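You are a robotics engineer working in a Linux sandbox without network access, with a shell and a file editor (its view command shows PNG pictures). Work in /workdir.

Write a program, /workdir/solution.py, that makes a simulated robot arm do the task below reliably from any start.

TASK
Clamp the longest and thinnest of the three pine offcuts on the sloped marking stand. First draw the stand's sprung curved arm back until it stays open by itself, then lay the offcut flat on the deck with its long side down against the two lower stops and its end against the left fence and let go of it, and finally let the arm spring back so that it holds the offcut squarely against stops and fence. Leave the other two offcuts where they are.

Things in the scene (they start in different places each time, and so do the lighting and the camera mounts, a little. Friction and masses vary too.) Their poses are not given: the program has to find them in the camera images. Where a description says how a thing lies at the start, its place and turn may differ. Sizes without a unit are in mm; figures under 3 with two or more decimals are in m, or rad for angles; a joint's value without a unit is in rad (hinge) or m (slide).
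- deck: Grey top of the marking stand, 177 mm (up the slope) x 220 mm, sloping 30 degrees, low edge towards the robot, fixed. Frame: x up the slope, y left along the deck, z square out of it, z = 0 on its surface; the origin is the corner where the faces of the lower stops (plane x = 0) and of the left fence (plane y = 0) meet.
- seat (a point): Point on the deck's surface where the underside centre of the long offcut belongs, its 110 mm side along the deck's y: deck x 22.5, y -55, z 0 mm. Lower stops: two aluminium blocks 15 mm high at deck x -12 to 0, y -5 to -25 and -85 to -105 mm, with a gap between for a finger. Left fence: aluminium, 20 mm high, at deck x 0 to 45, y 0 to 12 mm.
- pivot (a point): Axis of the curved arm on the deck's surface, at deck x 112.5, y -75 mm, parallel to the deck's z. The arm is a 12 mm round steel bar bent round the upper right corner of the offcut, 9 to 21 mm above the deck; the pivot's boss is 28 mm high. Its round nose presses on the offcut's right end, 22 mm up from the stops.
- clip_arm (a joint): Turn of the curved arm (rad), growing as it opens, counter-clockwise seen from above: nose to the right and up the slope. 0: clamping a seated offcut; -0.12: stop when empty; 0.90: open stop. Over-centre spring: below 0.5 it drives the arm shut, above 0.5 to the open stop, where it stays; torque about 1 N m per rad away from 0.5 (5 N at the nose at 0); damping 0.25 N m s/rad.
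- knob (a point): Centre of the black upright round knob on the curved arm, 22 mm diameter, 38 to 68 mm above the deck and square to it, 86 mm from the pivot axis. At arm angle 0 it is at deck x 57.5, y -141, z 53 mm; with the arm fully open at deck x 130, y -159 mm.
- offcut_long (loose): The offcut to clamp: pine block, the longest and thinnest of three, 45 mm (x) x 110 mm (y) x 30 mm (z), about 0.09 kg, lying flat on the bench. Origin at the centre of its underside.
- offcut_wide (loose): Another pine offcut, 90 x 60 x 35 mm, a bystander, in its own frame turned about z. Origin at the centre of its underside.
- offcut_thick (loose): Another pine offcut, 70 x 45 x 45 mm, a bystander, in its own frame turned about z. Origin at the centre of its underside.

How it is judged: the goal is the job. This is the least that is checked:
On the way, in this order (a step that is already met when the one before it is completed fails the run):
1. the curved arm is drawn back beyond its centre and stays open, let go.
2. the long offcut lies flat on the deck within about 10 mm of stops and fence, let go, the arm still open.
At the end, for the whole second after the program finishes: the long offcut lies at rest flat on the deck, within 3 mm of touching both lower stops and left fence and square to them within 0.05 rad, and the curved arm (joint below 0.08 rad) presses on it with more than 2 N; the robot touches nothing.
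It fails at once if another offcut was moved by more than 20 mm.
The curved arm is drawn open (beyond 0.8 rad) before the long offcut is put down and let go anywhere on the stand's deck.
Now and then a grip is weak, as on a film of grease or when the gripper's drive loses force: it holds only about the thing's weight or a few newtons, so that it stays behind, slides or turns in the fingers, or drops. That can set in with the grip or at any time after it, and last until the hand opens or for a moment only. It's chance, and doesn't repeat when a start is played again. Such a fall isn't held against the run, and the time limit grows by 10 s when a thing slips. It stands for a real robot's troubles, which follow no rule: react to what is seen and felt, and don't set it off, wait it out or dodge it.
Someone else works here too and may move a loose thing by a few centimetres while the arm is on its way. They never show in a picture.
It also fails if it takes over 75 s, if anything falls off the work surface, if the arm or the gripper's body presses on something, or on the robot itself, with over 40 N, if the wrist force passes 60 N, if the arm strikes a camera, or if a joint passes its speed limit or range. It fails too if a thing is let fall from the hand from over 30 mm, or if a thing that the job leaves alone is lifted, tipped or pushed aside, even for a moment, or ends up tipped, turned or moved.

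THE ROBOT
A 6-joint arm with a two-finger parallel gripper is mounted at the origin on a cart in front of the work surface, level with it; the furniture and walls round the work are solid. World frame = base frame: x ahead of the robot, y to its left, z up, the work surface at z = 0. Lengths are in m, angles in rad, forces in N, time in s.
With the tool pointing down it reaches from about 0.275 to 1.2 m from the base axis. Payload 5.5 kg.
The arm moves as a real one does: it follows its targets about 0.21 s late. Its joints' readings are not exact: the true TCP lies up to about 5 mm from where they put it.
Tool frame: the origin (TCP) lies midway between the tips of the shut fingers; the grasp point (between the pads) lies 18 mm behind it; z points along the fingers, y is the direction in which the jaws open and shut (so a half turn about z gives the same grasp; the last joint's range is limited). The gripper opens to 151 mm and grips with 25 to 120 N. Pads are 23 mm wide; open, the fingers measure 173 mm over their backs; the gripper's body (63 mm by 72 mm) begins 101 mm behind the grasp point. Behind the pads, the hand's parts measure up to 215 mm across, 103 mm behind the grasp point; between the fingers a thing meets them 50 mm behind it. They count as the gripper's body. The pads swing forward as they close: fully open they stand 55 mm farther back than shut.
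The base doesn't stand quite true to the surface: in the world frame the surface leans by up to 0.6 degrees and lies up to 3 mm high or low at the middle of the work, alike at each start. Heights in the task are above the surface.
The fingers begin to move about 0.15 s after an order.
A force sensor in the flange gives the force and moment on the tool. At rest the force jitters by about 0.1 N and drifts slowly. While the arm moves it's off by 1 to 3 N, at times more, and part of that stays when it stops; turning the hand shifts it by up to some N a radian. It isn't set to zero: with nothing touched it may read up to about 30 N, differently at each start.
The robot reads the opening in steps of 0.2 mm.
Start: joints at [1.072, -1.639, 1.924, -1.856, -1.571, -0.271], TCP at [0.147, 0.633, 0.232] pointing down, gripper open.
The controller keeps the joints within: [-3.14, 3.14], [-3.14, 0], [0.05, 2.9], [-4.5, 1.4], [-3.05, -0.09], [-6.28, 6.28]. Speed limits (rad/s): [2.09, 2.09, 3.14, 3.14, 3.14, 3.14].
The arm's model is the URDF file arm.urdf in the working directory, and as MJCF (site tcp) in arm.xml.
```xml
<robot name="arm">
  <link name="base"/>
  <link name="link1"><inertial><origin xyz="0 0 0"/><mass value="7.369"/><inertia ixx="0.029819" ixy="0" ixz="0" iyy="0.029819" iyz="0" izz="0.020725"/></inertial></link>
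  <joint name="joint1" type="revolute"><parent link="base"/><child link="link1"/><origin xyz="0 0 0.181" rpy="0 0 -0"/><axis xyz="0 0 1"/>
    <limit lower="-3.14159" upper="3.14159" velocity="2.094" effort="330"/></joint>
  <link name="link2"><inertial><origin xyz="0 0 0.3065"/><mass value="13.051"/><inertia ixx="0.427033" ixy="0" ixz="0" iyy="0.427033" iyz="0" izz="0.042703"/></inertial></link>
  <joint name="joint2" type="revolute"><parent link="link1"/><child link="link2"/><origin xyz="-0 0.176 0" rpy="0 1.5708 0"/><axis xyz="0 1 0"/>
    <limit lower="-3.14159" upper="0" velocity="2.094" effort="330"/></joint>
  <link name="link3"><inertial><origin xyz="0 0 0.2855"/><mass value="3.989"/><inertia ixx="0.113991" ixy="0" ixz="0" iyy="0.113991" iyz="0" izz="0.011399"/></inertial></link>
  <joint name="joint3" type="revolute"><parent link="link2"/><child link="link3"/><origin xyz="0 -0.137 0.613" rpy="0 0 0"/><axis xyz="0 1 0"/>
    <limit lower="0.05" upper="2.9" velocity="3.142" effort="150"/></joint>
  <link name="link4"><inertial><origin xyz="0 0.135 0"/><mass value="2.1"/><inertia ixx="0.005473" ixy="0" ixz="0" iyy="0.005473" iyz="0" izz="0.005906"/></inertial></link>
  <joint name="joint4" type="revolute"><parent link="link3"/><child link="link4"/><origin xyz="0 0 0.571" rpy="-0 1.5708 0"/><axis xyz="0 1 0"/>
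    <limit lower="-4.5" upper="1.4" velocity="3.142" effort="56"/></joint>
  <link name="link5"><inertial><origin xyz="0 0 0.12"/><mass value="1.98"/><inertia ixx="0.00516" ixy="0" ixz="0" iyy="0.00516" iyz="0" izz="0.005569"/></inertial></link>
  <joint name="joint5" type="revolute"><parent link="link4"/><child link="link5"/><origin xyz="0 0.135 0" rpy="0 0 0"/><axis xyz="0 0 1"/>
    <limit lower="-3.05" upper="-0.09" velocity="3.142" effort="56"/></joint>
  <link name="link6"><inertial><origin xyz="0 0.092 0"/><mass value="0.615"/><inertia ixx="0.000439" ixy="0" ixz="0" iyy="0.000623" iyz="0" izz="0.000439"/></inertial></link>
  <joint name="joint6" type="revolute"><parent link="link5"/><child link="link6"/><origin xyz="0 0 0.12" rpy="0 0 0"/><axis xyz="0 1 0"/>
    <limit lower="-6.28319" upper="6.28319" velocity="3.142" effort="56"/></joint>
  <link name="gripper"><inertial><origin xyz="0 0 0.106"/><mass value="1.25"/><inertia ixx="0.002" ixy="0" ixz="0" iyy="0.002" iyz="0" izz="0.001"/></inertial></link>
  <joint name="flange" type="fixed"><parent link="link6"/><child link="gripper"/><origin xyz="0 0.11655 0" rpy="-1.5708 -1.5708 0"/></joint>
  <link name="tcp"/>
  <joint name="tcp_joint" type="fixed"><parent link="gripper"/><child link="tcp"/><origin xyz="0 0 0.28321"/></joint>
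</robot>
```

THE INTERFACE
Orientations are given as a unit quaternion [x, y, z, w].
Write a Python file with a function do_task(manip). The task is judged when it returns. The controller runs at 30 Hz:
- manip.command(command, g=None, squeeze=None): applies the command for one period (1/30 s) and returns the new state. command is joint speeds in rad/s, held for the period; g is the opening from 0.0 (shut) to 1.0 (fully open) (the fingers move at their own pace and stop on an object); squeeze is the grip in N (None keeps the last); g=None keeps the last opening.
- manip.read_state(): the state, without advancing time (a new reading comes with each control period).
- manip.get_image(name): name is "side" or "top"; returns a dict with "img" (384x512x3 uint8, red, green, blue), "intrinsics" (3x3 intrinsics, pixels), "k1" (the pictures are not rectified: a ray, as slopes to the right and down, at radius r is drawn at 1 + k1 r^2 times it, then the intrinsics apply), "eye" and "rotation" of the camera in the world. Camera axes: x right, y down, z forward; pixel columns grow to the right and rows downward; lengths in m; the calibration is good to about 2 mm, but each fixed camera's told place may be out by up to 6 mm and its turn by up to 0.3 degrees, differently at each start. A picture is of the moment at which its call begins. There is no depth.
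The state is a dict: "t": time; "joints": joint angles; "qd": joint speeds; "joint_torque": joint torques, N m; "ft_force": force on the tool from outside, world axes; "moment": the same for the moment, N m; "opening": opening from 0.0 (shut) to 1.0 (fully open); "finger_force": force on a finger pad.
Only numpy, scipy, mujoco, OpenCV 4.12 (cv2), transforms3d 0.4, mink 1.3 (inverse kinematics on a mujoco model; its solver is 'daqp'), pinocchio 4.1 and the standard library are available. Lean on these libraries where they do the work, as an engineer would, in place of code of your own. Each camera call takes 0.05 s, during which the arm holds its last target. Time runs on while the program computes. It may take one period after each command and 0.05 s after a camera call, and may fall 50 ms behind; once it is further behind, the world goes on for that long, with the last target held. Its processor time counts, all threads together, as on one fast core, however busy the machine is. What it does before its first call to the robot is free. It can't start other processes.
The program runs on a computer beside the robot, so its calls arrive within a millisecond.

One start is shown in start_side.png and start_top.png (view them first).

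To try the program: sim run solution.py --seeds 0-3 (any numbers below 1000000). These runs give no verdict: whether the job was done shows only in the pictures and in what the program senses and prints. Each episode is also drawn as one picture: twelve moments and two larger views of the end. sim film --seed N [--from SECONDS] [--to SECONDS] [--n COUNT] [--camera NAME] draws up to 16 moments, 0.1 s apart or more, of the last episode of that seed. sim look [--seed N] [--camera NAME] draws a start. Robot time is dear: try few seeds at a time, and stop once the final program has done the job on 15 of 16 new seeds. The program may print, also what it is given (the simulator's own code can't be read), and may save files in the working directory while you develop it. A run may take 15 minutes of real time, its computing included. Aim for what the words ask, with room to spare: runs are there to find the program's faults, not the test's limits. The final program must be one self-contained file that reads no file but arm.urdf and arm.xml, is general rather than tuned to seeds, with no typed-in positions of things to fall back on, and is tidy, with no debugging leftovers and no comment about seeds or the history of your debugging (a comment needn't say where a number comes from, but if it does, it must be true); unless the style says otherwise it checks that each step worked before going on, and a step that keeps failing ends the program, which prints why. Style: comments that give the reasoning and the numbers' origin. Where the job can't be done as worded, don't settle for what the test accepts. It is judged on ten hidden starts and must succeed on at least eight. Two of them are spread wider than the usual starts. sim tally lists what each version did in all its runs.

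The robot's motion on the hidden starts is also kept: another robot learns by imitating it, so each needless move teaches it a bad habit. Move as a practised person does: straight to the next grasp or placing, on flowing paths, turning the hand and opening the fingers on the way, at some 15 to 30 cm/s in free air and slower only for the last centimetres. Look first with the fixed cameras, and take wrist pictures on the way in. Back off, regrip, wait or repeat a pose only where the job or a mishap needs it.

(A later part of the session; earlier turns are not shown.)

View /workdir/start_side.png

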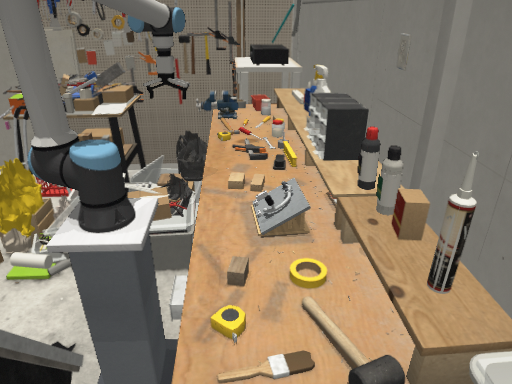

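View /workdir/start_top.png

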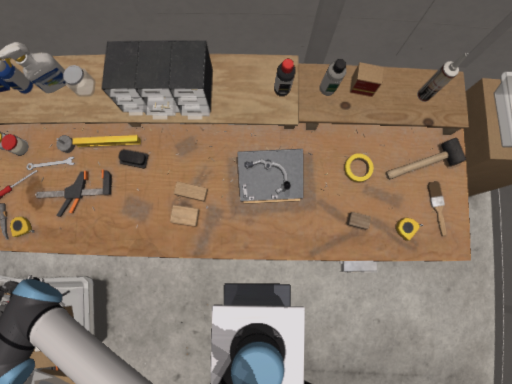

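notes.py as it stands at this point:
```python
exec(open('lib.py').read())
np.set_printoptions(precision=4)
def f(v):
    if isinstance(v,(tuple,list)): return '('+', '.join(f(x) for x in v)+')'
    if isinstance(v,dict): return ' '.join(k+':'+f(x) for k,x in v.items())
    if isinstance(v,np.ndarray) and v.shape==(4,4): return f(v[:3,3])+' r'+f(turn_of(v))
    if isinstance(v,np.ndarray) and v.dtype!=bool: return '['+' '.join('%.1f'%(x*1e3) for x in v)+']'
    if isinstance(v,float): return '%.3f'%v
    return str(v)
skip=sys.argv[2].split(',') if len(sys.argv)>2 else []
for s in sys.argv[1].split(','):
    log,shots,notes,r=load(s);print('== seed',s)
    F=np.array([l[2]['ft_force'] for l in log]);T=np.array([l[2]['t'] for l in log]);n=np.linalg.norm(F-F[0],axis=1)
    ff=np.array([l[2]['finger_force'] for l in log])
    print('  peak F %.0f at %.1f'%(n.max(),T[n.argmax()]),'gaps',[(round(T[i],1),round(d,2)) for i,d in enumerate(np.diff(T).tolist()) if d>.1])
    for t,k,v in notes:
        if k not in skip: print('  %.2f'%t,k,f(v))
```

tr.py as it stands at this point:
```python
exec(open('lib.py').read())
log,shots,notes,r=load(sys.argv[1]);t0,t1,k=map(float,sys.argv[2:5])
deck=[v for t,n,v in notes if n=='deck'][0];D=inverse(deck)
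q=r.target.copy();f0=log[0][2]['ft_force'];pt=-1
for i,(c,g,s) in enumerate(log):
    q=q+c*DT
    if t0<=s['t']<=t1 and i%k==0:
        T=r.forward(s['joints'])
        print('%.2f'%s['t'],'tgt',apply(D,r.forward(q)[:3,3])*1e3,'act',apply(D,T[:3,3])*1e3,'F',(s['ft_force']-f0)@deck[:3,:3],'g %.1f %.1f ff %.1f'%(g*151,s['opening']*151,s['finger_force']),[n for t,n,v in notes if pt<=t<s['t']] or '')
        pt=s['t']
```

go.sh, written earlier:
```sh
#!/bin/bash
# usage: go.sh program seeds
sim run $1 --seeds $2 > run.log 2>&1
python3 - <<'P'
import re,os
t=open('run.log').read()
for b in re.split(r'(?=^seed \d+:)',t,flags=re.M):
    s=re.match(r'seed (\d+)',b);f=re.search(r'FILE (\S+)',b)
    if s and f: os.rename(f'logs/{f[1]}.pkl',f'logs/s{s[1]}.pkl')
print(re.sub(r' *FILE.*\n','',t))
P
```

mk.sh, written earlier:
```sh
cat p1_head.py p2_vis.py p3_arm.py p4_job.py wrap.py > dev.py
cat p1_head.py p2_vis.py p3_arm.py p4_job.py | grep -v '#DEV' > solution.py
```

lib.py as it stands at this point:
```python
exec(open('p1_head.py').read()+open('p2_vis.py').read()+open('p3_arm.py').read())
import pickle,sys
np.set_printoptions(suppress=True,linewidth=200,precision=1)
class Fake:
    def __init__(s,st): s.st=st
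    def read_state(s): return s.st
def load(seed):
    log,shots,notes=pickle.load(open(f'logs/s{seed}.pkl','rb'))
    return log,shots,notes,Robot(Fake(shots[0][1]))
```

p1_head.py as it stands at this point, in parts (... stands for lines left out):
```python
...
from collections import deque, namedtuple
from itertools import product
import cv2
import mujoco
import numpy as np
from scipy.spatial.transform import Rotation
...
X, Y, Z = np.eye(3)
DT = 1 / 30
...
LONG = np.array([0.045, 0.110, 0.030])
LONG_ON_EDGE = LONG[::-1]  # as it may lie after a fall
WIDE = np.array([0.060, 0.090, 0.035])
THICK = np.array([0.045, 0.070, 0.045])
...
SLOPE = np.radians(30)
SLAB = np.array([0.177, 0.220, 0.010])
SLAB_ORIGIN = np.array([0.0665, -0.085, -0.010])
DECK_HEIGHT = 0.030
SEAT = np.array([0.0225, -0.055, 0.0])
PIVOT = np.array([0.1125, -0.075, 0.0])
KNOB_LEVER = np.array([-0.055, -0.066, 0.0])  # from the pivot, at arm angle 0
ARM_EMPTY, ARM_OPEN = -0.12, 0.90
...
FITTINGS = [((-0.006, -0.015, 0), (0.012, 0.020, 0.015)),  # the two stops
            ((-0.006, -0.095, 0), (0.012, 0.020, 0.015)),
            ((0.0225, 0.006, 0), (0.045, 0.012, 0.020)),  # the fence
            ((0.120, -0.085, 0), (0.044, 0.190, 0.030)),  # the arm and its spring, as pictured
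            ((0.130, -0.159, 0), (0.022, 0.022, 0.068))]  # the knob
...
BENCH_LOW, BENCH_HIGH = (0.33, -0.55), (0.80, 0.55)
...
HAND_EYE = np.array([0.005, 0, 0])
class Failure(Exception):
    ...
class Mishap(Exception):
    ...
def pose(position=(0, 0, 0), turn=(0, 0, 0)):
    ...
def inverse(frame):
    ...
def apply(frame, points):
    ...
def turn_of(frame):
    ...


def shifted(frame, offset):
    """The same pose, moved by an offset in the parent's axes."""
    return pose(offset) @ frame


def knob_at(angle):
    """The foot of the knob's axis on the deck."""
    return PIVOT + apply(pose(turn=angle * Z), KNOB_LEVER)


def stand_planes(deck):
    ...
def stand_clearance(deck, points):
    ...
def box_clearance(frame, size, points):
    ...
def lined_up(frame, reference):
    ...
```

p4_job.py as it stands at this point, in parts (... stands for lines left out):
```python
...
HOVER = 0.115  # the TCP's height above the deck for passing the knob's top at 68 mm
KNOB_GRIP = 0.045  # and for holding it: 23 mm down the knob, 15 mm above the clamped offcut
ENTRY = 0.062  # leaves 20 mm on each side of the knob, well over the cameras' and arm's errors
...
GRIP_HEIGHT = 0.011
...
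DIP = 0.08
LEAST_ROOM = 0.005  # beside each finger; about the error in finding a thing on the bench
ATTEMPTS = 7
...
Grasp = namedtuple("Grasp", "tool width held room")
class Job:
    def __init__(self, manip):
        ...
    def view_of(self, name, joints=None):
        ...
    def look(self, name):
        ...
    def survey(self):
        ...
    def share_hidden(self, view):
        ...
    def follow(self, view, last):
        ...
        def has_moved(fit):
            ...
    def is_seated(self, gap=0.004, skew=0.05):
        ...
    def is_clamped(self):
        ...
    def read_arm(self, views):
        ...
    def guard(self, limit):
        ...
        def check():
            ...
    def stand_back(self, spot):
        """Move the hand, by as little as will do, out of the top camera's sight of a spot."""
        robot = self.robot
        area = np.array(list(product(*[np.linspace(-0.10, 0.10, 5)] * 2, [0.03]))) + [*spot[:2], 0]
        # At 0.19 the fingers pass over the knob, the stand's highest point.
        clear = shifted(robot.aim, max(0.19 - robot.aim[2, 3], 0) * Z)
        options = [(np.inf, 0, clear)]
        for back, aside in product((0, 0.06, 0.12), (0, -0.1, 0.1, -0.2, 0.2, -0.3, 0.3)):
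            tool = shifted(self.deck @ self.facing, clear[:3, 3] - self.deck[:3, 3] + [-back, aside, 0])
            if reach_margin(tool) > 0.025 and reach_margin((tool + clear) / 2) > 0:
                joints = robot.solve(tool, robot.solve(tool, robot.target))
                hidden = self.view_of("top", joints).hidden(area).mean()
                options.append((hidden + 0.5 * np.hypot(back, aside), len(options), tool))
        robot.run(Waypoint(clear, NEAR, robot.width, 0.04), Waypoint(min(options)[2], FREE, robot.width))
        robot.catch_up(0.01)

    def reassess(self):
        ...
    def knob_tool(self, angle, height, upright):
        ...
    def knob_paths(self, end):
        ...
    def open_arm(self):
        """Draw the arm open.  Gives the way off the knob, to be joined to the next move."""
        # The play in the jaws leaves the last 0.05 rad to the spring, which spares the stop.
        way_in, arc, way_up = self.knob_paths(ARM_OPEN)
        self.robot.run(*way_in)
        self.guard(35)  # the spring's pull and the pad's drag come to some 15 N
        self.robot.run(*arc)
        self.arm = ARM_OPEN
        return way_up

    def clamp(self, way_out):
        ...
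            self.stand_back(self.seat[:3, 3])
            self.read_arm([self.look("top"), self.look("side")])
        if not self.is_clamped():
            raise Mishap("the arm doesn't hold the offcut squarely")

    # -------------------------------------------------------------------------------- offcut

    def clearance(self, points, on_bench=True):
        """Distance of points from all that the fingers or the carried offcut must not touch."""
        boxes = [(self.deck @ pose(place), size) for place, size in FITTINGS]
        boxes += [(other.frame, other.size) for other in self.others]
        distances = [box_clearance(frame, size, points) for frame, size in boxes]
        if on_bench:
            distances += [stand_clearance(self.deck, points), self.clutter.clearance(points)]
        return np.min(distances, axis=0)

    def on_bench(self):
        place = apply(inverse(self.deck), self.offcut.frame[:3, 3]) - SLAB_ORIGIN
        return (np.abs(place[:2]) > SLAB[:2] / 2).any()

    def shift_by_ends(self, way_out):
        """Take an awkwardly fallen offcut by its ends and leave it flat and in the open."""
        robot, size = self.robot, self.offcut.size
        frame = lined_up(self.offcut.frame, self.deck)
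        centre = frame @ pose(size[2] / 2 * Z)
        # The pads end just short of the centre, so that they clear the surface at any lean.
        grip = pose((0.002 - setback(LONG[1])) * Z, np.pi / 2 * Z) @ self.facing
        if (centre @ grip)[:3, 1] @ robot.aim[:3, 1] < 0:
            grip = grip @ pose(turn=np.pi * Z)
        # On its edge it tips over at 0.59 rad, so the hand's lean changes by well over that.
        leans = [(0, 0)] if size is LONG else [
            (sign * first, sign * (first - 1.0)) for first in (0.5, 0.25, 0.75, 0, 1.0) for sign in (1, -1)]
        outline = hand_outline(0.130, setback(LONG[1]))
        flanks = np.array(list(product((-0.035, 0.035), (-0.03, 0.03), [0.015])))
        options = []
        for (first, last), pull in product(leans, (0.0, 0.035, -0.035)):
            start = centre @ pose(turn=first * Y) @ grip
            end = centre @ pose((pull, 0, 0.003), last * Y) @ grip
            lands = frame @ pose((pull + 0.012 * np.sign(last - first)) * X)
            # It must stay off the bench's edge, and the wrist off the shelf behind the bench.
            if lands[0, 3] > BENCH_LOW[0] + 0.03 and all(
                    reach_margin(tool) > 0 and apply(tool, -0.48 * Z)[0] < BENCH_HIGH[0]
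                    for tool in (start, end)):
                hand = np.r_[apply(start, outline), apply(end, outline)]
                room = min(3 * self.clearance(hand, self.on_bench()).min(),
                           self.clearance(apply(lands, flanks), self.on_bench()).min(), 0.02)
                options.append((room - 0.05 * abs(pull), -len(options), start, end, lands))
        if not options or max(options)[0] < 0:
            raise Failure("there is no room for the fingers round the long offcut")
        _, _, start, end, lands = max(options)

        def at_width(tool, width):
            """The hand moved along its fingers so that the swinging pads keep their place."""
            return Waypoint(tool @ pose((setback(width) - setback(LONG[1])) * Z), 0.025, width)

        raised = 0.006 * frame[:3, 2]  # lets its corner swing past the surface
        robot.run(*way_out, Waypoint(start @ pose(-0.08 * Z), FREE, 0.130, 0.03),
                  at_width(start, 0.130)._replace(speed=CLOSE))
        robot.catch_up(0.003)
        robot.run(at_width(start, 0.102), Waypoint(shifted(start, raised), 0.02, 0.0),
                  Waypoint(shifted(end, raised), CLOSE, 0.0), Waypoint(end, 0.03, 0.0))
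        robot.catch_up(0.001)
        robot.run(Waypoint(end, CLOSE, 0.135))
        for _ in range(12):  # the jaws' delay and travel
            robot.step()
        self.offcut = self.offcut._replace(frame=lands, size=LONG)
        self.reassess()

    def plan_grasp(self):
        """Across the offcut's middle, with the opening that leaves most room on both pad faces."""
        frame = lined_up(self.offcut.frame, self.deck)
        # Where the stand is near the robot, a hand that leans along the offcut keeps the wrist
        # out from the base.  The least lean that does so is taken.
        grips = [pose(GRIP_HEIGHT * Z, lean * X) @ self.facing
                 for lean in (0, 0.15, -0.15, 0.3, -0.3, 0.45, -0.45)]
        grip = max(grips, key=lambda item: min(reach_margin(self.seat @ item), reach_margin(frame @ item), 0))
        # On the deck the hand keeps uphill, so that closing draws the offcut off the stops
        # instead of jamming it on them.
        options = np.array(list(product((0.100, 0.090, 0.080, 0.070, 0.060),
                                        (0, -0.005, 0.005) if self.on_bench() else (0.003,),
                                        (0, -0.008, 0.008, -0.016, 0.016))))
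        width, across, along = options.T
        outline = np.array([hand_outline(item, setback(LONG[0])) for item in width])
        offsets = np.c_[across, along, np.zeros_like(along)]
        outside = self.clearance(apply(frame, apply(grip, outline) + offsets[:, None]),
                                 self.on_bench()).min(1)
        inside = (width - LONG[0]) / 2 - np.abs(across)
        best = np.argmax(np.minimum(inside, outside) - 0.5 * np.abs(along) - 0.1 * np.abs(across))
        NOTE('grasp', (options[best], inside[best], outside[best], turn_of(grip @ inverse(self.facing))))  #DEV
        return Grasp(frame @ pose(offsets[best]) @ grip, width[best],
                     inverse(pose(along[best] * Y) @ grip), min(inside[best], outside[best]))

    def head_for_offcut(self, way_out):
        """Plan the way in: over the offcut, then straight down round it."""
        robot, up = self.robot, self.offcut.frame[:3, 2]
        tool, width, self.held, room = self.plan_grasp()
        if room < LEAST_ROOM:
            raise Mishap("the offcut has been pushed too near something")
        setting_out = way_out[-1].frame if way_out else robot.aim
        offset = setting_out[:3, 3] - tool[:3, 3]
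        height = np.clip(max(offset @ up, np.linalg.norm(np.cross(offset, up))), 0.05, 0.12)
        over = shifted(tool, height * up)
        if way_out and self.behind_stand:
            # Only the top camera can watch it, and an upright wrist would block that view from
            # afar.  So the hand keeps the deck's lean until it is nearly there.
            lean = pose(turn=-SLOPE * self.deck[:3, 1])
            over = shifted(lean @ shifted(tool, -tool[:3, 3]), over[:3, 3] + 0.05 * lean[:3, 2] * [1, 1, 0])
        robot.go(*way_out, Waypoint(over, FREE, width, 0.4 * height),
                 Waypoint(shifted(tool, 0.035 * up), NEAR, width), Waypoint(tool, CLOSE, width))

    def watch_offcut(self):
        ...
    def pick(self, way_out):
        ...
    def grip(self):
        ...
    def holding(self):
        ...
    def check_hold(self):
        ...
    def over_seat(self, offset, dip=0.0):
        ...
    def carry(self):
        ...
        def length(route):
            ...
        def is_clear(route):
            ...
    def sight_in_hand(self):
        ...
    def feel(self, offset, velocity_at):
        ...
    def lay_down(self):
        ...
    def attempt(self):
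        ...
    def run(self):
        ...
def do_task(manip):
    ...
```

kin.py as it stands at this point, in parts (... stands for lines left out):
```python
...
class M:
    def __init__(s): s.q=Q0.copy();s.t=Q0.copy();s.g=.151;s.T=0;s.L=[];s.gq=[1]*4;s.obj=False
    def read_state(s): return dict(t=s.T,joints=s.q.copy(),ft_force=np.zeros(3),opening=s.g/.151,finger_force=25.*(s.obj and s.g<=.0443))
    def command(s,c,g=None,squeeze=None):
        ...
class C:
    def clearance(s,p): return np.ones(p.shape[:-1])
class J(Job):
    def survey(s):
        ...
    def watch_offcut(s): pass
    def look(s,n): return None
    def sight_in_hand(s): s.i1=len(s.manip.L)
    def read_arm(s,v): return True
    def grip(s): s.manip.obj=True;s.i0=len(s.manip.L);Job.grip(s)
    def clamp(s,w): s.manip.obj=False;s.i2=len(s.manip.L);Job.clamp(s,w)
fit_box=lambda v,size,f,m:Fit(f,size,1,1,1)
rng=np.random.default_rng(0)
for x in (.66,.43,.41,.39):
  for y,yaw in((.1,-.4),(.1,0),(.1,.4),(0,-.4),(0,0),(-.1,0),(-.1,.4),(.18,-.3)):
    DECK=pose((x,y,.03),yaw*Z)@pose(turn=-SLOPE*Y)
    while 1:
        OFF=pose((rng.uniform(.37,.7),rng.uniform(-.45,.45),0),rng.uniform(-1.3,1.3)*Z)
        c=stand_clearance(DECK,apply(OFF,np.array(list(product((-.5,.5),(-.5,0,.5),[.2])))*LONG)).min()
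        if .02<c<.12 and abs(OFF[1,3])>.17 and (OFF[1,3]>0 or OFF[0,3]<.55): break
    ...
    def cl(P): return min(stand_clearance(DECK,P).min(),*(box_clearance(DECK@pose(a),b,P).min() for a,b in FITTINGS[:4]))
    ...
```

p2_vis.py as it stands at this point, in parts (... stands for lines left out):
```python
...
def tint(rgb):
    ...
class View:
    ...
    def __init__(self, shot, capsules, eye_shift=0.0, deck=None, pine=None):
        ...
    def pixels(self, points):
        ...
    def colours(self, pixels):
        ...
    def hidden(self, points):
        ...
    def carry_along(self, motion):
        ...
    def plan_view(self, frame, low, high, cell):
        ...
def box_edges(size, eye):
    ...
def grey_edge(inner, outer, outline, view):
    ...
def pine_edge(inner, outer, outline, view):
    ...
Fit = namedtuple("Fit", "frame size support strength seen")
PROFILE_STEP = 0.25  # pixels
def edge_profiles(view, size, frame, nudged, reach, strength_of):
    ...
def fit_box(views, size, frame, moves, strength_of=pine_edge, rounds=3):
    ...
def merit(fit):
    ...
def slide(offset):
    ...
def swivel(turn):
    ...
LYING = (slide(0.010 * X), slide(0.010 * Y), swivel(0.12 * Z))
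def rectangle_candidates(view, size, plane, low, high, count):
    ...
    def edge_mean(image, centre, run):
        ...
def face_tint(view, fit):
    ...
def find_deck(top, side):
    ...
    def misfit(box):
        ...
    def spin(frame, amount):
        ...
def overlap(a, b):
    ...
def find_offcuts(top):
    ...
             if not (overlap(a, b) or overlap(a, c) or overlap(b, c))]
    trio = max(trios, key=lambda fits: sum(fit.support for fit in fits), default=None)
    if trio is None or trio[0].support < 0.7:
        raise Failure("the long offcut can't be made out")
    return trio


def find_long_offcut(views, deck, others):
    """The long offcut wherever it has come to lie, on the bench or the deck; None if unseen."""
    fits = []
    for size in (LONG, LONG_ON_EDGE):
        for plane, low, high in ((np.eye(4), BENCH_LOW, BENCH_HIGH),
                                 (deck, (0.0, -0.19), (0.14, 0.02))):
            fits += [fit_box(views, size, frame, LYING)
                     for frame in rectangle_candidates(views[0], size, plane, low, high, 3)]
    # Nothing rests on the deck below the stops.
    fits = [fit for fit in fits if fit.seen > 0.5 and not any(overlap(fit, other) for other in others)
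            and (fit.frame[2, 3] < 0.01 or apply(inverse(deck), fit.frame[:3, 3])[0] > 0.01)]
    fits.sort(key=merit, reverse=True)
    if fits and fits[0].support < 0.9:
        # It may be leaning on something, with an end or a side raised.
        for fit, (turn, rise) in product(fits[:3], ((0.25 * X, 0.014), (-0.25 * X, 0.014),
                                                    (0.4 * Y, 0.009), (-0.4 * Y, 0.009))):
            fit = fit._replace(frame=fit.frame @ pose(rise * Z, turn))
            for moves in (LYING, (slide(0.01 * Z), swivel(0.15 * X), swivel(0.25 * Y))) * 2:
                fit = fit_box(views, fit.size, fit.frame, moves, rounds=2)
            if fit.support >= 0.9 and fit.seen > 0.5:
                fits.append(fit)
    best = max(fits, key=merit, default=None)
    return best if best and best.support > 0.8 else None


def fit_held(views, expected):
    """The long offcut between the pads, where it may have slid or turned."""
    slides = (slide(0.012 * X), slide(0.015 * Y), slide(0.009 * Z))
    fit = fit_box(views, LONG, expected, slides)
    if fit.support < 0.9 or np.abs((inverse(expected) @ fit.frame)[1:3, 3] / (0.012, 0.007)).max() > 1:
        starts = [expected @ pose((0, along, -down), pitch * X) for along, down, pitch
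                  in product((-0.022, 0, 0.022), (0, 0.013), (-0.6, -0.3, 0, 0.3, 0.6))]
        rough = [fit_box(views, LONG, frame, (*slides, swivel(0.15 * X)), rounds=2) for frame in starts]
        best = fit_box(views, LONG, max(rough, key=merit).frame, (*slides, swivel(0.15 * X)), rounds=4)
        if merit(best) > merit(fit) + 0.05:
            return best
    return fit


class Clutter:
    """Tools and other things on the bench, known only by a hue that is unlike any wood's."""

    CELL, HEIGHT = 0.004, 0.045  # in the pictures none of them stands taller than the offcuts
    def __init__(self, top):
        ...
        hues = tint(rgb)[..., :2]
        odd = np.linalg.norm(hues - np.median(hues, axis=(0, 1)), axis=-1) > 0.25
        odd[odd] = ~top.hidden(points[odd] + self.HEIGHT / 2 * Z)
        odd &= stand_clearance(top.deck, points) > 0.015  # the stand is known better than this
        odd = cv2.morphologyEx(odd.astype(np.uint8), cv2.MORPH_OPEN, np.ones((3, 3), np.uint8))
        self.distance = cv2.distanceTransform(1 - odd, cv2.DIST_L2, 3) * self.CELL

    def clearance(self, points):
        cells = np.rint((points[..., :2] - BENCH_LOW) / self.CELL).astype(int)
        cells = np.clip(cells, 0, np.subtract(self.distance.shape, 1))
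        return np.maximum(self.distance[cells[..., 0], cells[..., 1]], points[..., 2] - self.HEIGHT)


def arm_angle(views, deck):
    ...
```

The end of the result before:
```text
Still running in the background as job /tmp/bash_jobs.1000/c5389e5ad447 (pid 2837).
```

```bash
cd /workdir; kill -- -$(cat /tmp/bash_jobs.1000/c5389e5ad447/pid); cat /tmp/bash_jobs.1000/c5389e5ad447/stdout | head; sed -i 's/    while 1:/    for _ in range(3000):/' kin.py; OMP_NUM_THREADS=1 timeout 200 python3 -u kin.py
```

```text
0.66  0.10 -0.4 [0.57 0.21] T 16.6 q3 2.51 minr 0.384 qd 0.33 lean -0.00 hand<grip 16 carry 49 load 25 after 17
0.66  0.10  0.0 [0.51 0.21] T 17.2 q3 2.57 minr 0.370 qd 0.33 lean -0.00 hand<grip 17 carry 52 load 27 after 17
0.66  0.10  0.4 [0.66 0.28] T 17.2 q3 2.48 minr 0.412 qd 0.34 lean -0.00 hand<grip 17 carry 35 load 23 after 17
0.66  0.00 -0.4 [0.59 0.19] T 17.6 q3 2.52 minr 0.352 qd 0.33 lean -0.00 hand<grip 16 carry 48 load 26 after 17
0.66  0.00  0.0 [ 0.49 -0.3 ] T 17.4 q3 2.52 minr 0.361 qd 0.34 lean -0.00 hand<grip 17 carry 66 load 34 after 17
0.66 -0.10  0.0 [ 0.5  -0.27] T 17.3 q3 2.49 minr 0.340 qd 0.48 lean -0.00 hand<grip 17 carry 64 load 31 after 17
0.66 -0.10  0.4 [ 0.54 -0.25] T 17.1 q3 2.42 minr 0.368 qd 0.37 lean -0.00 hand<grip 17 carry 63 load 29 after 17
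0.66  0.18 -0.3 [0.59 0.23] T 16.1 q3 2.49 minr 0.412 qd 0.47 lean -0.00 hand<grip 16 carry 16 load 23 after 17
0.43  0.10 -0.4 [ 0.53 -0.22] T 17.2 q3 2.75 minr 0.281 qd 0.52 lean -0.15 hand<grip 8 carry 20 load 29 after 8
0.43  0.10  0.0 [0.54 0.28] T 17.3 q3 2.81 minr 0.241 qd 0.56 lean 0.30 hand<grip 14 carry 35 load 23 after 14
0.43  0.10  0.4 [0.39 0.25] T 16.8 q3 2.82 minr 0.259 qd 0.57 lean -0.00 hand<grip 17 carry 39 load 24 after 17
0.43  0.00 -0.4 [ 0.41 -0.38] T 17.5 q3 2.84 minr 0.200 qd 0.59 lean 0.30 hand<grip 11 carry 39 load 28 after 11
0.43  0.00  0.0 [0.37 0.2 ] T 18.0 q3 2.81 minr 0.201 qd 0.52 lean 0.15 hand<grip 17 carry 39 load 23 after 17
0.43 -0.10  0.0 [ 0.49 -0.44] T 18.0 q3 2.81 minr 0.194 qd 0.51 lean -0.00 hand<grip 17 carry 38 load 34 after 17
0.43 -0.10  0.4 [ 0.52 -0.41] T 17.5 q3 2.71 minr 0.237 qd 0.54 lean -0.00 hand<grip 17 carry 42 load 35 after 17
0.43  0.18 -0.3 [0.67 0.23] T 17.2 q3 2.78 minr 0.269 qd 0.44 lean -0.00 hand<grip 11 carry 38 load 22 after 11
0.41  0.10 -0.4 [0.49 0.19] T 16.5 q3 2.78 minr 0.264 qd 0.57 lean -0.15 hand<grip 8 carry 36 load 21 after 8
0.41  0.10  0.0 [0.48 0.24] T 17.0 q3 2.81 minr 0.223 qd 0.53 lean 0.30 hand<grip 11 carry 29 load 24 after 11
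0.41  0.10  0.4 [ 0.4  -0.23] T 16.9 q3 2.84 minr 0.239 qd 0.55 lean -0.00 hand<grip 17 carry 65 load 35 after 17
0.41  0.00 -0.4 [0.46 0.19] T 17.3 q3 2.80 minr 0.246 qd 0.57 lean -0.30 hand<grip 8 carry 37 load 20 after 8
0.41  0.00  0.0 [ 0.4  -0.35] T 17.4 q3 2.81 minr 0.215 qd 0.53 lean 0.15 hand<grip 14 carry 35 load 29 after 14
0.41 -0.10  0.0 [ 0.5  -0.44] T 17.9 q3 2.82 minr 0.180 qd 0.56 lean -0.00 hand<grip 17 carry 33 load 26 after 17
0.41 -0.10  0.4 [ 0.41 -0.35] T 17.3 q3 2.73 minr 0.225 qd 0.54 lean -0.00 hand<grip 17 carry 37 load 32 after 17
0.41  0.18 -0.3 [ 0.45 -0.17] T 17.2 q3 2.80 minr 0.250 qd 0.50 lean -0.00 hand<grip 11 carry 70 load 31 after 11
0.39  0.10 -0.4 [ 0.46 -0.26] T 18.1 q3 2.80 minr 0.245 qd 0.55 lean -0.15 hand<grip 8 carry 51 load 32 after 8
0.39  0.10  0.0 [0.48 0.29] T 17.5 q3 2.80 minr 0.203 qd 0.58 lean 0.30 hand<grip 12 carry 37 load 24 after 11
0.39  0.10  0.4 [0.46 0.24] T 17.9 q3 2.84 minr 0.219 qd 0.53 lean -0.00 hand<grip 6 carry 7 load 21 after 17
0.39  0.00 -0.4 [ 0.38 -0.33] T 18.4 q3 2.85 minr 0.214 qd 0.56 lean -0.45 hand<grip 8 carry 19 load 21 after 8
0.39  0.00  0.0 [ 0.38 -0.3 ] T 17.2 q3 2.80 minr 0.199 qd 0.53 lean 0.15 hand<grip 14 carry 37 load 27 after 14
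```

```bash
cd /workdir; python3 - <<'E'
def rep(s,a,b):
    assert s.count(a)==1,a
    return s.replace(a,b)
s=open('p1_head.py').read()
s=rep(s,'''def knob_at(''','''def between(start, end, moved, turned):
    """A pose part of the way from one to another, with separate shares of the move and the turn."""
    return shifted(start @ pose(turn=turned * turn_of(inverse(start) @ end)),
                   moved * (end - start)[:3, 3])


def knob_at(''')
open('p1_head.py','w').write(s)
s=open('p4_job.py').read()
s=rep(s,"reach_margin((tool + clear) / 2)","reach_margin(between(clear, tool, 0.5, 0.5))")
s=rep(s,'''        self.robot.run(*way_in)
''','''        here, there = self.robot.aim, way_in[0].frame
        if min(reach_margin(between(here, there, share, share)) for share in (0.7, 0.8, 0.9)) < 0:
            # The wrist would brush past the base, so the hand tilts later along the same line.
            way_in.insert(0, Waypoint(between(here, there, 0.75, 0.4), FREE, ENTRY + 0.02, 0.1))
        self.robot.run(*way_in)
''')
open('p4_job.py','w').write(s)
E
sh mk.sh; sed -i 's/for x in (.66,.43,.41,.39)/for x in (.43,.40)/; s/for y,yaw in(.*):$/for y,yaw in((0,-.4),(0,0),(-.1,0),(-.12,-.3)):/' kin.py;  OMP_NUM_THREADS=1 timeout 100 python3 -u kin.py; ./go.sh dev.py 7,16,34 | grep -v drawn;  python3 notes.py 7,16,34 pine,sh,others,long,follow,angle,hidden,route,deck,search,seated | cut -c1-130; (cat dev.py drop.py; echo "SALT=1;LO=2.0;HI=2.8;DUR=.2;GG=.32") > devd.py; ./go.sh devd.py 29-30; python3 notes.py 29,30 pine,sh,others,long,follow,angle,hidden,route,deck,search,seated | cut -c1-130; python3 tr.py 34 7.3 9 2 | cut -c1-100
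```

```text
0.43  0.00 -0.4 [ 0.48 -0.31] T 17.5 q3 2.84 minr 0.200 qd 0.59 lean 0.30 hand<grip 11 carry 52 load 28 after 11
0.43  0.00  0.0 [ 0.5  -0.27] T 17.8 q3 2.81 minr 0.246 qd 0.55 lean 0.15 hand<grip 17 carry 16 load 30 after 17
0.43 -0.10  0.0 [ 0.54 -0.37] T 17.7 q3 2.81 minr 0.257 qd 0.57 lean -0.00 hand<grip 10 carry 10 load 25 after 17
0.43 -0.12 -0.3 [ 0.39 -0.39] T 17.7 q3 2.81 minr 0.226 qd 0.55 lean 0.15 hand<grip 16 carry 10 load 22 after 17
0.40  0.00 -0.4 [ 0.49 -0.3 ] T 17.8 q3 2.77 minr 0.192 qd 0.59 lean 0.45 hand<grip 8 carry 39 load 30 after 8
0.40  0.00  0.0 [ 0.38 -0.3 ] T 16.6 q3 2.81 minr 0.220 qd 0.57 lean 0.15 hand<grip 14 carry 38 load 30 after 14
0.40 -0.10  0.0 [ 0.45 -0.38] T 18.7 q3 2.82 minr 0.235 qd 0.56 lean -0.00 hand<grip 17 carry 18 load 35 after 17
0.40 -0.12 -0.3 [ 0.4  -0.45] T 18.0 q3 2.81 minr 0.221 qd 0.54 lean 0.15 hand<grip 14 carry 40 load 22 after 14
seed 7: ran (17.87 s, 0.1 s of it while the program computed)
  peaks (forces smoothed over 0.04 s; joint_speed as a share of its limit): {'wrist_N': 18.6, 'joint_speed': 0.48}
  printed:
    The long offcut is clamped.
seed 16: ran (19.14 s, 0.14 s of it while the program computed)
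  peaks (forces smoothed over 0.04 s; joint_speed as a share of its limit): {'wrist_N': 15.17, 'joint_speed': 0.57}; upsets: ['offcut_long was moved 20 mm at 1.8 s']
  printed:
    The long offcut is clamped.
seed 34: ran (18.64 s, 0.14 s of it while the program computed)
  peaks (forces smoothed over 0.04 s; joint_speed as a share of its limit): {'wrist_N': 14.88, 'joint_speed': 0.5}
  printed:
    The long offcut is clamped.
3 run

== seed 7
  peak F 20 at 4.0 gaps []
  4.50 grasp ([100.0 0.0 0.0], 0.028, 0.143, [-150.0 -0.0 -0.0])
  4.50 grasp ([100.0 0.0 0.0], 0.028, 0.143, [-150.0 -0.0 -0.0])
  9.97 inhand ((1.000, 1.840, 0.688), [-0.4 -2.2 -0.9], [0.0 -0.0 -0.0], [435.1 -11.5 88.6] r[-41.0 -447.5 -120.0])
  11.52 touch ([ True False False], [1.2 -2.2 3.5])
  11.55 touch ([False  True False], [1.1 -1.9 3.6])
  12.18 touch ([False False  True], [1.6 -2.4 1.1])
== seed 16
  peak F 18 at 4.4 gaps []
  4.88 grasp ([100.0 0.0 0.0], 0.028, 0.069, [150.0 -0.0 0.0])
  4.88 grasp ([100.0 0.0 0.0], 0.028, 0.069, [150.0 -0.0 0.0])
  6.69 moved (True, False, False)
  6.69 grasp ([100.0 0.0 0.0], 0.028, 0.053, [150.0 -0.0 0.0])
  10.81 inhand ((1.000, 1.473, 0.688), [-1.0 -0.0 -3.6], [-0.0 -0.0 0.0], [459.4 -2.5 88.9] r[-16.5 -443.4 4.5])
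  12.29 touch ([False  True False], [1.5 -2.6 3.5])
  12.56 touch ([ True False False], [-1.2 -2.8 3.6])
  13.46 touch ([False False  True], [-0.7 -3.2 -1.2])
== seed 34
  peak F 15 at 3.9 gaps []
  4.51 grasp ([70.0 0.0 0.0], 0.013, 0.010, [150.0 -0.0 0.0])
  4.51 grasp ([70.0 0.0 0.0], 0.013, 0.010, [150.0 -0.0 0.0])
  10.24 inhand ((1.000, 1.268, 0.812), [-0.0 3.0 -5.4], [0.0 0.0 0.0], [453.9 113.5 94.8] r[23.5 -515.7 94.4])
  11.93 touch ([False  True False], [-0.7 -0.4 3.5])
  11.99 touch ([ True False False], [-1.0 -0.4 3.7])
  12.99 touch ([False False  True], [-0.5 -1.1 -2.1])
seed 29: ran (20.93 s, 0.15 s of it while the program computed)
  peaks (forces smoothed over 0.04 s; joint_speed as a share of its limit): {'wrist_N': 15.83, 'joint_speed': 0.42}
  printed:
    drop at 10.1
    At 10.2 s the offcut slipped in the fingers.
    The long offcut is clamped.
seed 30: stopped at 16.03 s: the force at the wrist passed 60 N (16.03 s, 0.2 s of it while the program computed)
  peaks (forces smoothed over 0.04 s; joint_speed as a share of its limit): {'wrist_N': 82.04, 'joint_speed': 0.58}
  printed:
    drop at 11.7
    At 11.9 s the offcut slipped in the fingers.
seed 29 drawn, picture: /workdir/pics/film_74_29.png
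seed 30 drawn, picture: /workdir/pics/film_74_30.png
2 run

== seed 29
  peak F 17 at 18.0 gaps [(np.float64(10.8), 0.13)]
  4.75 grasp ([100.0 0.0 0.0], 0.028, 0.105, [0.0 0.0 -0.0])
  4.75 grasp ([100.0 0.0 0.0], 0.028, 0.105, [0.0 0.0 -0.0])
  9.85 inhand ((0.947, 1.651, 0.625), [-1.4 -3.0 -1.1], [0.0 -0.0 -0.0], [528.1 -24.6 87.7] r[-33.8 -435.5 -81.9])
  10.83 stayed ((0.966, 1.615, 1.000), [158.1 243.5])
  10.83 grasp ([90.0 3.0 0.0], 0.019, 0.017, [0.0 0.0 -0.0])
  10.83 grasp ([90.0 3.0 0.0], 0.019, 0.017, [0.0 0.0 -0.0])
  12.90 inhand ((1.000, 1.652, 0.688), [-0.7 -1.2 -0.1], [0.0 -0.0 -0.0], [545.5 15.8 62.8] r[-35.1 -522.3 -131.4])
  14.48 touch ([ True False False], [1.1 -1.9 3.6])
  14.55 touch ([False  True False], [1.0 -1.3 3.7])
  15.22 touch ([False False  True], [1.5 -1.8 0.8])
== seed 30
  peak F 17 at 4.7 gaps [(np.float64(12.7), 0.13), (np.float64(14.1), 0.28)]
  5.08 grasp ([100.0 0.0 0.0], 0.028, 0.080, [0.0 0.0 -0.0])
  5.08 grasp ([100.0 0.0 0.0], 0.028, 0.080, [0.0 0.0 -0.0])
  10.88 inhand ((1.000, 1.357, 0.688), [-2.4 3.0 -4.7], [0.0 -0.0 0.0], [502.6 -68.7 94.6] r[15.5 -516.4 48.8])
  12.70 stayed ((0.786, 1.146, 1.000), [128.3 -272.6])
  14.10 found ([492.6 -122.8 0.0] r[0.0 0.0 8.6], ([45.0 110.0 30.0], 0.947, 1.184, 0.857))
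  14.10 grasp ([80.0 3.0 0.0], 0.015, 0.010, [0.0 0.0 -0.0])
  14.10 grasp ([80.0 3.0 0.0], 0.015, 0.010, [0.0 0.0 -0.0])
7.36 tgt [148.7 196.4 -85.1] act [157.3 196.2 -70.3] F [-1.   1.1 -1.1] g 70.0 69.9 ff 0.0 ['deck', 
7.42 tgt [146.4 196.4 -89.1] act [154.3 196.3 -75.5] F [-0.3  1.1 -0.4] g 70.0 69.9 ff 0.0 
7.49 tgt [144.1 196.4 -93.1] act [151.7 196.3 -80.1] F [-0.7  1.2  0.7] g 70.0 69.9 ff 0.0 
7.56 tgt [141.9 196.4 -97. ] act [149.1 196.3 -84.5] F [-0.4  0.2  0.6] g 70.0 69.9 ff 0.0 
7.62 tgt [ 140.1  196.4 -100. ] act [146.7 196.4 -88.7] F [0.4 0.6 0.3] g 70.0 69.9 ff 0.0 
7.69 tgt [ 139.2  196.4 -101.6] act [144.4 196.4 -92.6] F [-1.3  1.1 -0.4] g 70.0 69.9 ff 0.0 
7.76 tgt [ 138.9  196.4 -102.1] act [142.5 196.3 -95.9] F [-1.2  0.1 -0.9] g 70.0 69.9 ff 0.0 
7.83 tgt [ 138.9  196.4 -102.1] act [141.  196.3 -98.3] F [-1.1  0.7 -0.1] g 70.0 69.9 ff 0.0 
7.89 tgt [ 138.9  196.4 -102.1] act [140.  196.3 -99.9] F [-0.3  0.4 -0.5] g 0.0 69.9 ff 0.0 
7.96 tgt [ 138.9  196.4 -102.1] act [ 139.5  196.3 -100.9] F [-0.1  1.1 -0.5] g 0.0 69.9 ff 0.0 
8.03 tgt [ 139.3  196.4 -101.4] act [ 139.2  196.3 -101.4] F [-0.2  1.4 -0.4] g 0.0 68.5 ff 0.0 
8.09 tgt [ 140.1  196.4 -100. ] act [ 139.1  196.4 -101.6] F [-0.4  0.5 -0.8] g 0.0 58.3 ff 0.0 
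8.16 tgt [141.  196.4 -98.5] act [ 139.2  196.4 -101.3] F [ 1.6  2.9 -0.5] g 0.0 47.8 ff 0.0 
8.22 tgt [141.4 196.4 -97.7] act [ 139.9  196.4 -100.5] F [-0.8  0.2 -0.9] g 0.0 44.1 ff 27.4 ['rout
8.29 tgt [142.  196.4 -96.7] act [140.3 196.3 -99.6] F [-0.5  0.6 -1.1] g 0.0 44.1 ff 27.4 
8.36 tgt [144.1 196.4 -93.2] act [140.8 196.3 -98.7] F [-0.8  0.8 -2. ] g 0.0 44.1 ff 27.4 
8.43 tgt [147.9 196.4 -86.7] act [141.5 196.3 -97.2] F [-1.3  1.  -1.4] g 0.0 44.1 ff 27.4 
8.49 tgt [152.6 196.3 -78.4] act [143.  196.3 -94.5] F [-1.7  0.4 -2. ] g 0.0 44.1 ff 27.4 
8.56 tgt [157.1 195.9 -69.4] act [145.6 196.3 -90. ] F [-1.6  0.4 -2.2] g 0.0 44.1 ff 27.4 
8.62 tgt [160.6 194.8 -60. ] act [149.1 196.2 -84. ] F [-1.8  0.4 -1.9] g 0.0 44.1 ff 27.4 
8.69 tgt [162.  192.4 -50. ] act [152.9 195.9 -76.7] F [-1.5  1.2 -1.6] g 0.0 44.1 ff 27.4 
8.76 tgt [160.5 188.3 -39.9] act [156.4 195.  -68.3] F [ 0.2  2.6 -1.2] g 0.0 44.1 ff 27.4 
8.82 tgt [155.6 182.4 -30.3] act [158.6 193.2 -59.3] F [ 1.6  1.8 -1.3] g 0.0 44.1 ff 27.4 
8.89 tgt [148.1 175.3 -21.4] act [159.1 190.2 -49.7] F [-0.1  1.6 -1.4] g 0.0 44.1 ff 27.4 
8.96 tgt [139.  167.7 -13.2] act [157.  185.7 -40.1] F [ 0.6  1.5 -1. ] g 0.0 44.1 ff 27.4
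```

```bash
cd /workdir; cat > fd.py <<'E'
exec(open('lib.py').read())
exec(open('ih.py').read().split('def case')[0].split('\n',1)[1])
log,shots,notes,r=load(sys.argv[1]);N={n:v for t,n,v in notes};T=[t for t,n,v in notes if n=='found'][0]
vs=[]
for n,st,d in [x for x in shots if x[1]['t']<=T+.01][-2:]:
    r.state=st;vs.append(View(d,r.capsules(),N['sh'][n],N['deck'],N['pine'][n]))
oth=[Fit(f,s,1,1,1) for f,s in N['others']]
import time;t=time.time()
f=find_long_offcut(vs,N['deck'],oth);print(f and (f.frame[:3,3]*1e3,turn_of(f.frame)*1e3,apply(inverse(N['deck']),f.frame[:3,3])*1e3,f[1:]),time.time()-t)
LONG=f.size
for v in vs: draw(v,f.frame)
for v in vs: draw(v,shifted(f.frame,[0,0,1e-4])@pose(turn=0*Z)) if 0 else None
cv2.imwrite('z.png',cv2.resize(np.hstack(ims),None,fx=1.6,fy=1.6))
E
python3 fd.py 30; cp logs/s30.pkl logs/s930.pkl
```

View /workdir/z.png

```text
None 1.2365293502807617
Traceback (most recent call last):
  File "/workdir/fd.py", line 10, in <module>
    LONG=f.size
         ^^^^^^
AttributeError: 'NoneType' object has no attribute 'size'
```

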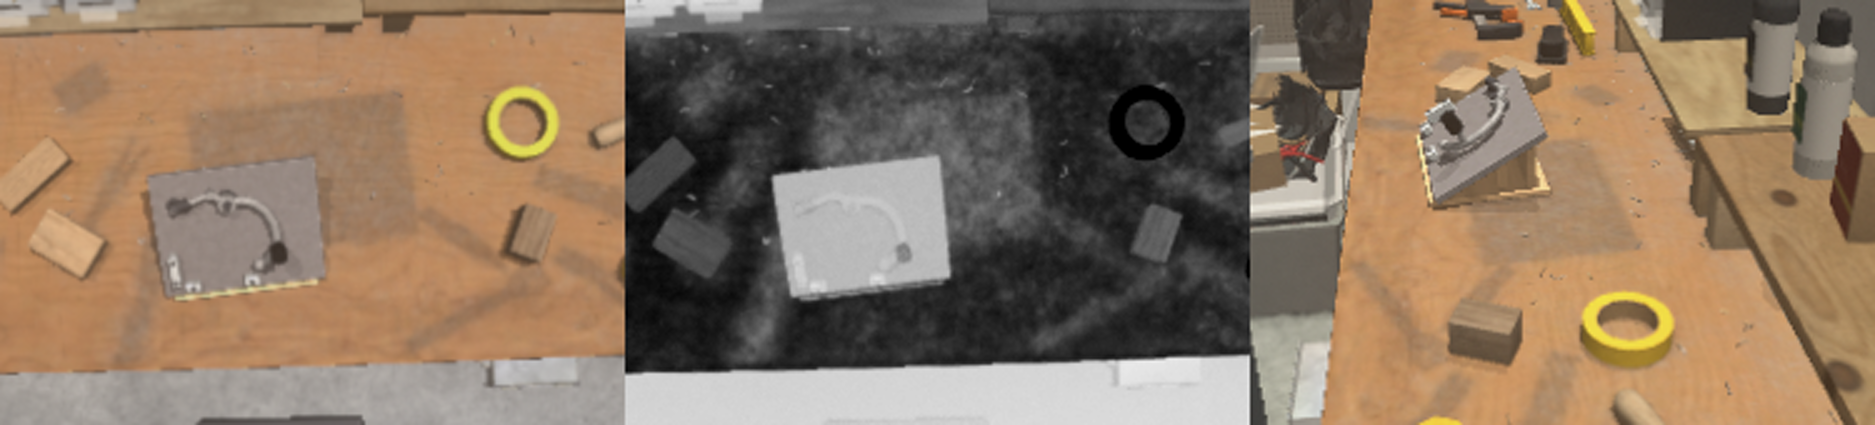

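```bash
cd /workdir; sed -i 's/T+.01/T+.06/' fd.py; python3 fd.py 930
```

View /workdir/z.png

```text
(array([ 492.6, -122.8,    0. ]), array([0. , 0. , 8.6]), array([-13.8, -65.4, -26.7]), (array([0. , 0.1, 0. ]), np.float64(0.9473684210526315), np.float64(1.1844196237788276), np.float64(0.8571428571428571))) 0.7897121906280518
```

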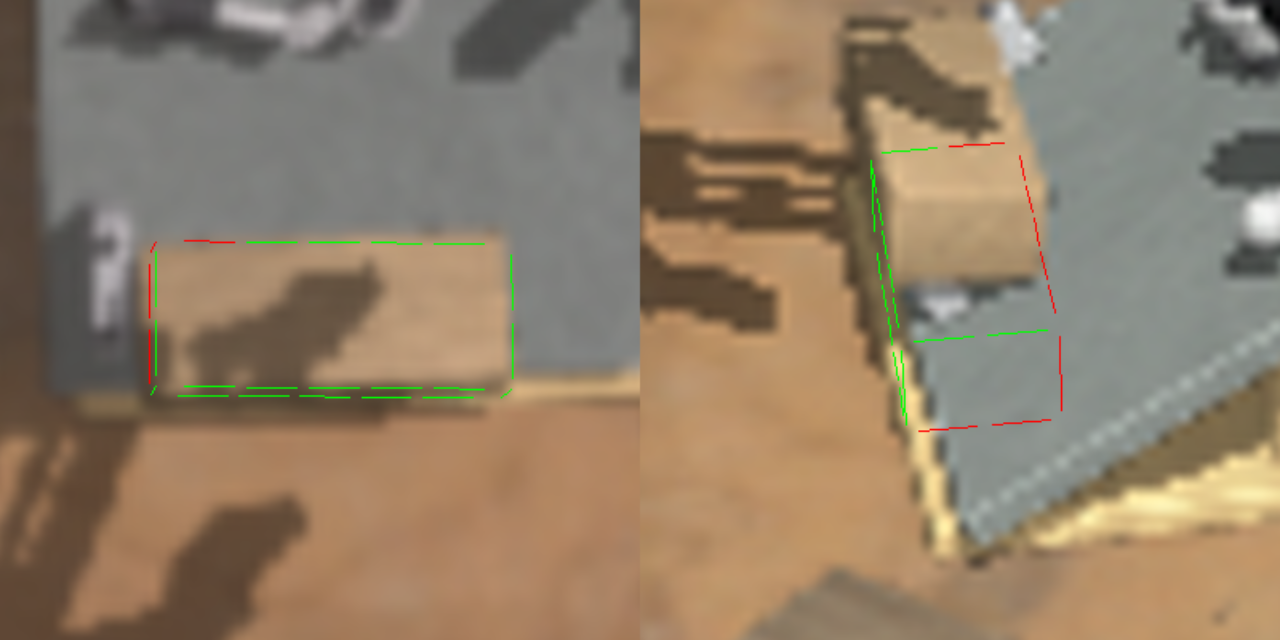

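```bash
cd /workdir; python3 - <<'E'
def rep(s,a,b):
    assert s.count(a)==1,a
    return s.replace(a,b)
s=open('p2_vis.py').read()
a=s.index("def find_long_offcut");b=s.index("def fit_held")
s=s[:a]+'''def find_long_offcut(views, deck, others):
    """The long offcut wherever it has come to lie; None if it isn't seen."""
    def is_possible(fit):
        underside = np.array(list(product((-0.5, 0, 0.5), (-0.5, 0, 0.5), [0]))) * fit.size
        underside = apply(fit.frame, underside)
        depth = min(underside[:, 2].min(), stand_clearance(deck, underside).min(),
                    *(box_clearance(deck @ pose(place), size, underside).min() for place, size in FITTINGS[:3]))
        return fit.seen > 0.5 and depth > -0.005 and not any(overlap(fit, other) for other in others)

    def settle(fit, change):
        """Fit again from a changed pose, now with all six ways to move."""
        fit = fit._replace(frame=fit.frame @ change)
        for moves in (LYING, (slide(0.01 * Z), swivel(0.15 * X), swivel(0.25 * Y))) * 2:
            fit = fit_box(views, fit.size, fit.frame, moves, rounds=2)
        return fit

    def lying_on(plane, size, low, high):
        return [fit_box(views, size, frame, LYING)
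                for frame in rectangle_candidates(views[0], size, plane, low, high, 3)]

    flat = [fit for size in (LONG, LONG_ON_EDGE)
            for fit in lying_on(np.eye(4), size, BENCH_LOW, BENCH_HIGH)
            + lying_on(deck, size, (0.015, -0.19), (0.14, 0.02))]
    fits = list(filter(is_possible, flat))
    if not any(fit.support > 0.9 for fit in fits):
        # It may lean on something with an end or a side raised, or perch level on the stops.
        leaning = [pose(rise * Z, sign * turn) for sign in (1, -1)
                   for turn, rise in ((0.25 * X, 0.014), (0.4 * Y, 0.009))]
        perch = deck @ pose(0.015 * Z, SLOPE * Y)
        more = [settle(fit, change) for fit in sorted(flat, key=merit)[-3:] for change in leaning]
        more += [settle(fit, np.eye(4)) for fit in lying_on(perch, LONG, (-0.02, -0.12), (0.03, 0))]
        fits += [fit for fit in more if fit.support > 0.88 and is_possible(fit)]
    best = max(fits, key=merit, default=None)
    return best if best and best.support > 0.8 else None


'''+s[b:]
open('p2_vis.py','w').write(s)
s=open('p4_job.py').read()
s=rep(s,"def clearance(self, points, on_bench=True):","def clearance(self, points):")
s=rep(s,'''        if on_bench:
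            distances += [stand_clearance(self.deck, points), self.clutter.clearance(points)]
''','''        distances += [stand_clearance(self.deck, points), self.clutter.clearance(points)]
''')
a=s.index("    def on_bench");b=s.index("    def shift_by_ends")
s=s[:a]+s[b:]
s=s.replace(", self.on_bench())",")")
a=s.index("        # On the deck the hand keeps uphill");b=s.index("    def head_for_offcut")
s=s[:a]+'''        # Moving the hand across, along or up the offcut is a last resort, hence the penalties.
        widths = (0.100, 0.090, 0.080, 0.070, 0.060)
        offsets = np.array(list(product((0, -0.005, 0.005), (0, -0.008, 0.008, -0.016, 0.016), (0, 0.005))))
        hands = np.array([apply(grip, hand_outline(width, setback(LONG[0]))) for width in widths])
        outside = self.clearance(apply(frame, hands[:, None] + offsets[:, None])).min(-1)
        inside = (np.array(widths)[:, None] - LONG[0]) / 2 - np.abs(offsets[:, 0])
        room = np.minimum(inside, outside)
        score = room - np.abs(offsets) @ (0.1, 0.5, 1.2) + 0.004 * (room >= LEAST_ROOM)
        i, j = np.unravel_index(score.argmax(), score.shape)
        NOTE('grasp', (widths[i], offsets[j], inside[i, j], outside[i, j], turn_of(grip @ inverse(self.facing))))  #DEV
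        # Closing centres the offcut across the jaws, but not along them.
        return Grasp(frame @ pose(offsets[j]) @ grip, widths[i],
                     inverse(pose(offsets[j] * (0, 1, 1)) @ grip), room[i, j])

'''+s[b:]
open('p4_job.py','w').write(s)
E
sh mk.sh; for s in 20 22 23 24 25 26 21 28 33; do python3 fd.py $s | sed 's/np.float64//g;s/array//g'; done; python3 fd.py 930
```

View /workdir/z.png

```text
(([429.9,  25.4,   0. ]), ([   0. ,    0. , 1202.1]), ([-109.9,  -54.6,   28.8]), (([0. , 0.1, 0. ]), (1.0), (1.071907917658488), (1.0))) 0.828493595123291
(([511.9,  71.1,   0. ]), ([  0. ,   0. , 278.1]), ([-41.2,  86.4, -10.9]), (([0. , 0.1, 0. ]), (1.0), (1.0938375140554413), (1.0))) 0.7807190418243408
(([ 478.5, -243.7,    0. ]), ([   0. ,    0. , -571.6]), ([  37.6, -337.1,  -56.4]), (([0. , 0.1, 0. ]), (1.0), (1.1324601750220022), (1.0))) 0.8002152442932129
(([540.7,  41. ,   0. ]), ([   0. ,    0. , -654.5]), ([-67.9,  44. ,   4.5]), (([0. , 0.1, 0. ]), (1.0), (1.1600533107916513), (1.0))) 0.7548048496246338
(([404.,   2.,   0.]), ([    0. ,     0. , -1546.8]), ([-106.6,  -36.9,   26.9]), (([0. , 0.1, 0. ]), (0.9666666666666667), (1.1616269598404567), (1.0))) 0.6550998687744141
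(([ 445.9, -204.5,    0. ]), ([   0. ,    0. , -189.8]), ([ -82.6, -183.8,   13.1]), (([0. , 0.1, 0. ]), (1.0), (1.1031677007675171), (1.0))) 0.8090646266937256
(([593. , -14.5,  41.2]), ([ -67. , -520.5, -234. ]), ([ 22.5, -64.9,  -0. ]), (([0. , 0.1, 0. ]), (0.96875), (1.6116922134533525), (1.0))) 0.4464571475982666
(([487.6,  29.6,  41.1]), ([ -76.6, -519.5, -257.8]), ([ 22.2, -62.8,   0. ]), (([0. , 0.1, 0. ]), (0.96875), (1.5445187287405133), (1.0))) 0.7826902866363525
(([ 475.5, -230.3,    0. ]), ([ 0. ,  0. , 82.9]), ([ -86.4, -380.3,   15.2]), (([0. , 0.1, 0. ]), (1.0), (1.0386435786883037), (1.0))) 0.8761434555053711
(array([ 487.7, -117.1,   45. ]), array([-12.8,  19.5,  76.5]), array([  4.8, -59.5,  14.6]), (array([0. , 0.1, 0. ]), np.float64(1.0), np.float64(1.5114179067472093), np.float64(1.0))) 2.1913483142852783
```

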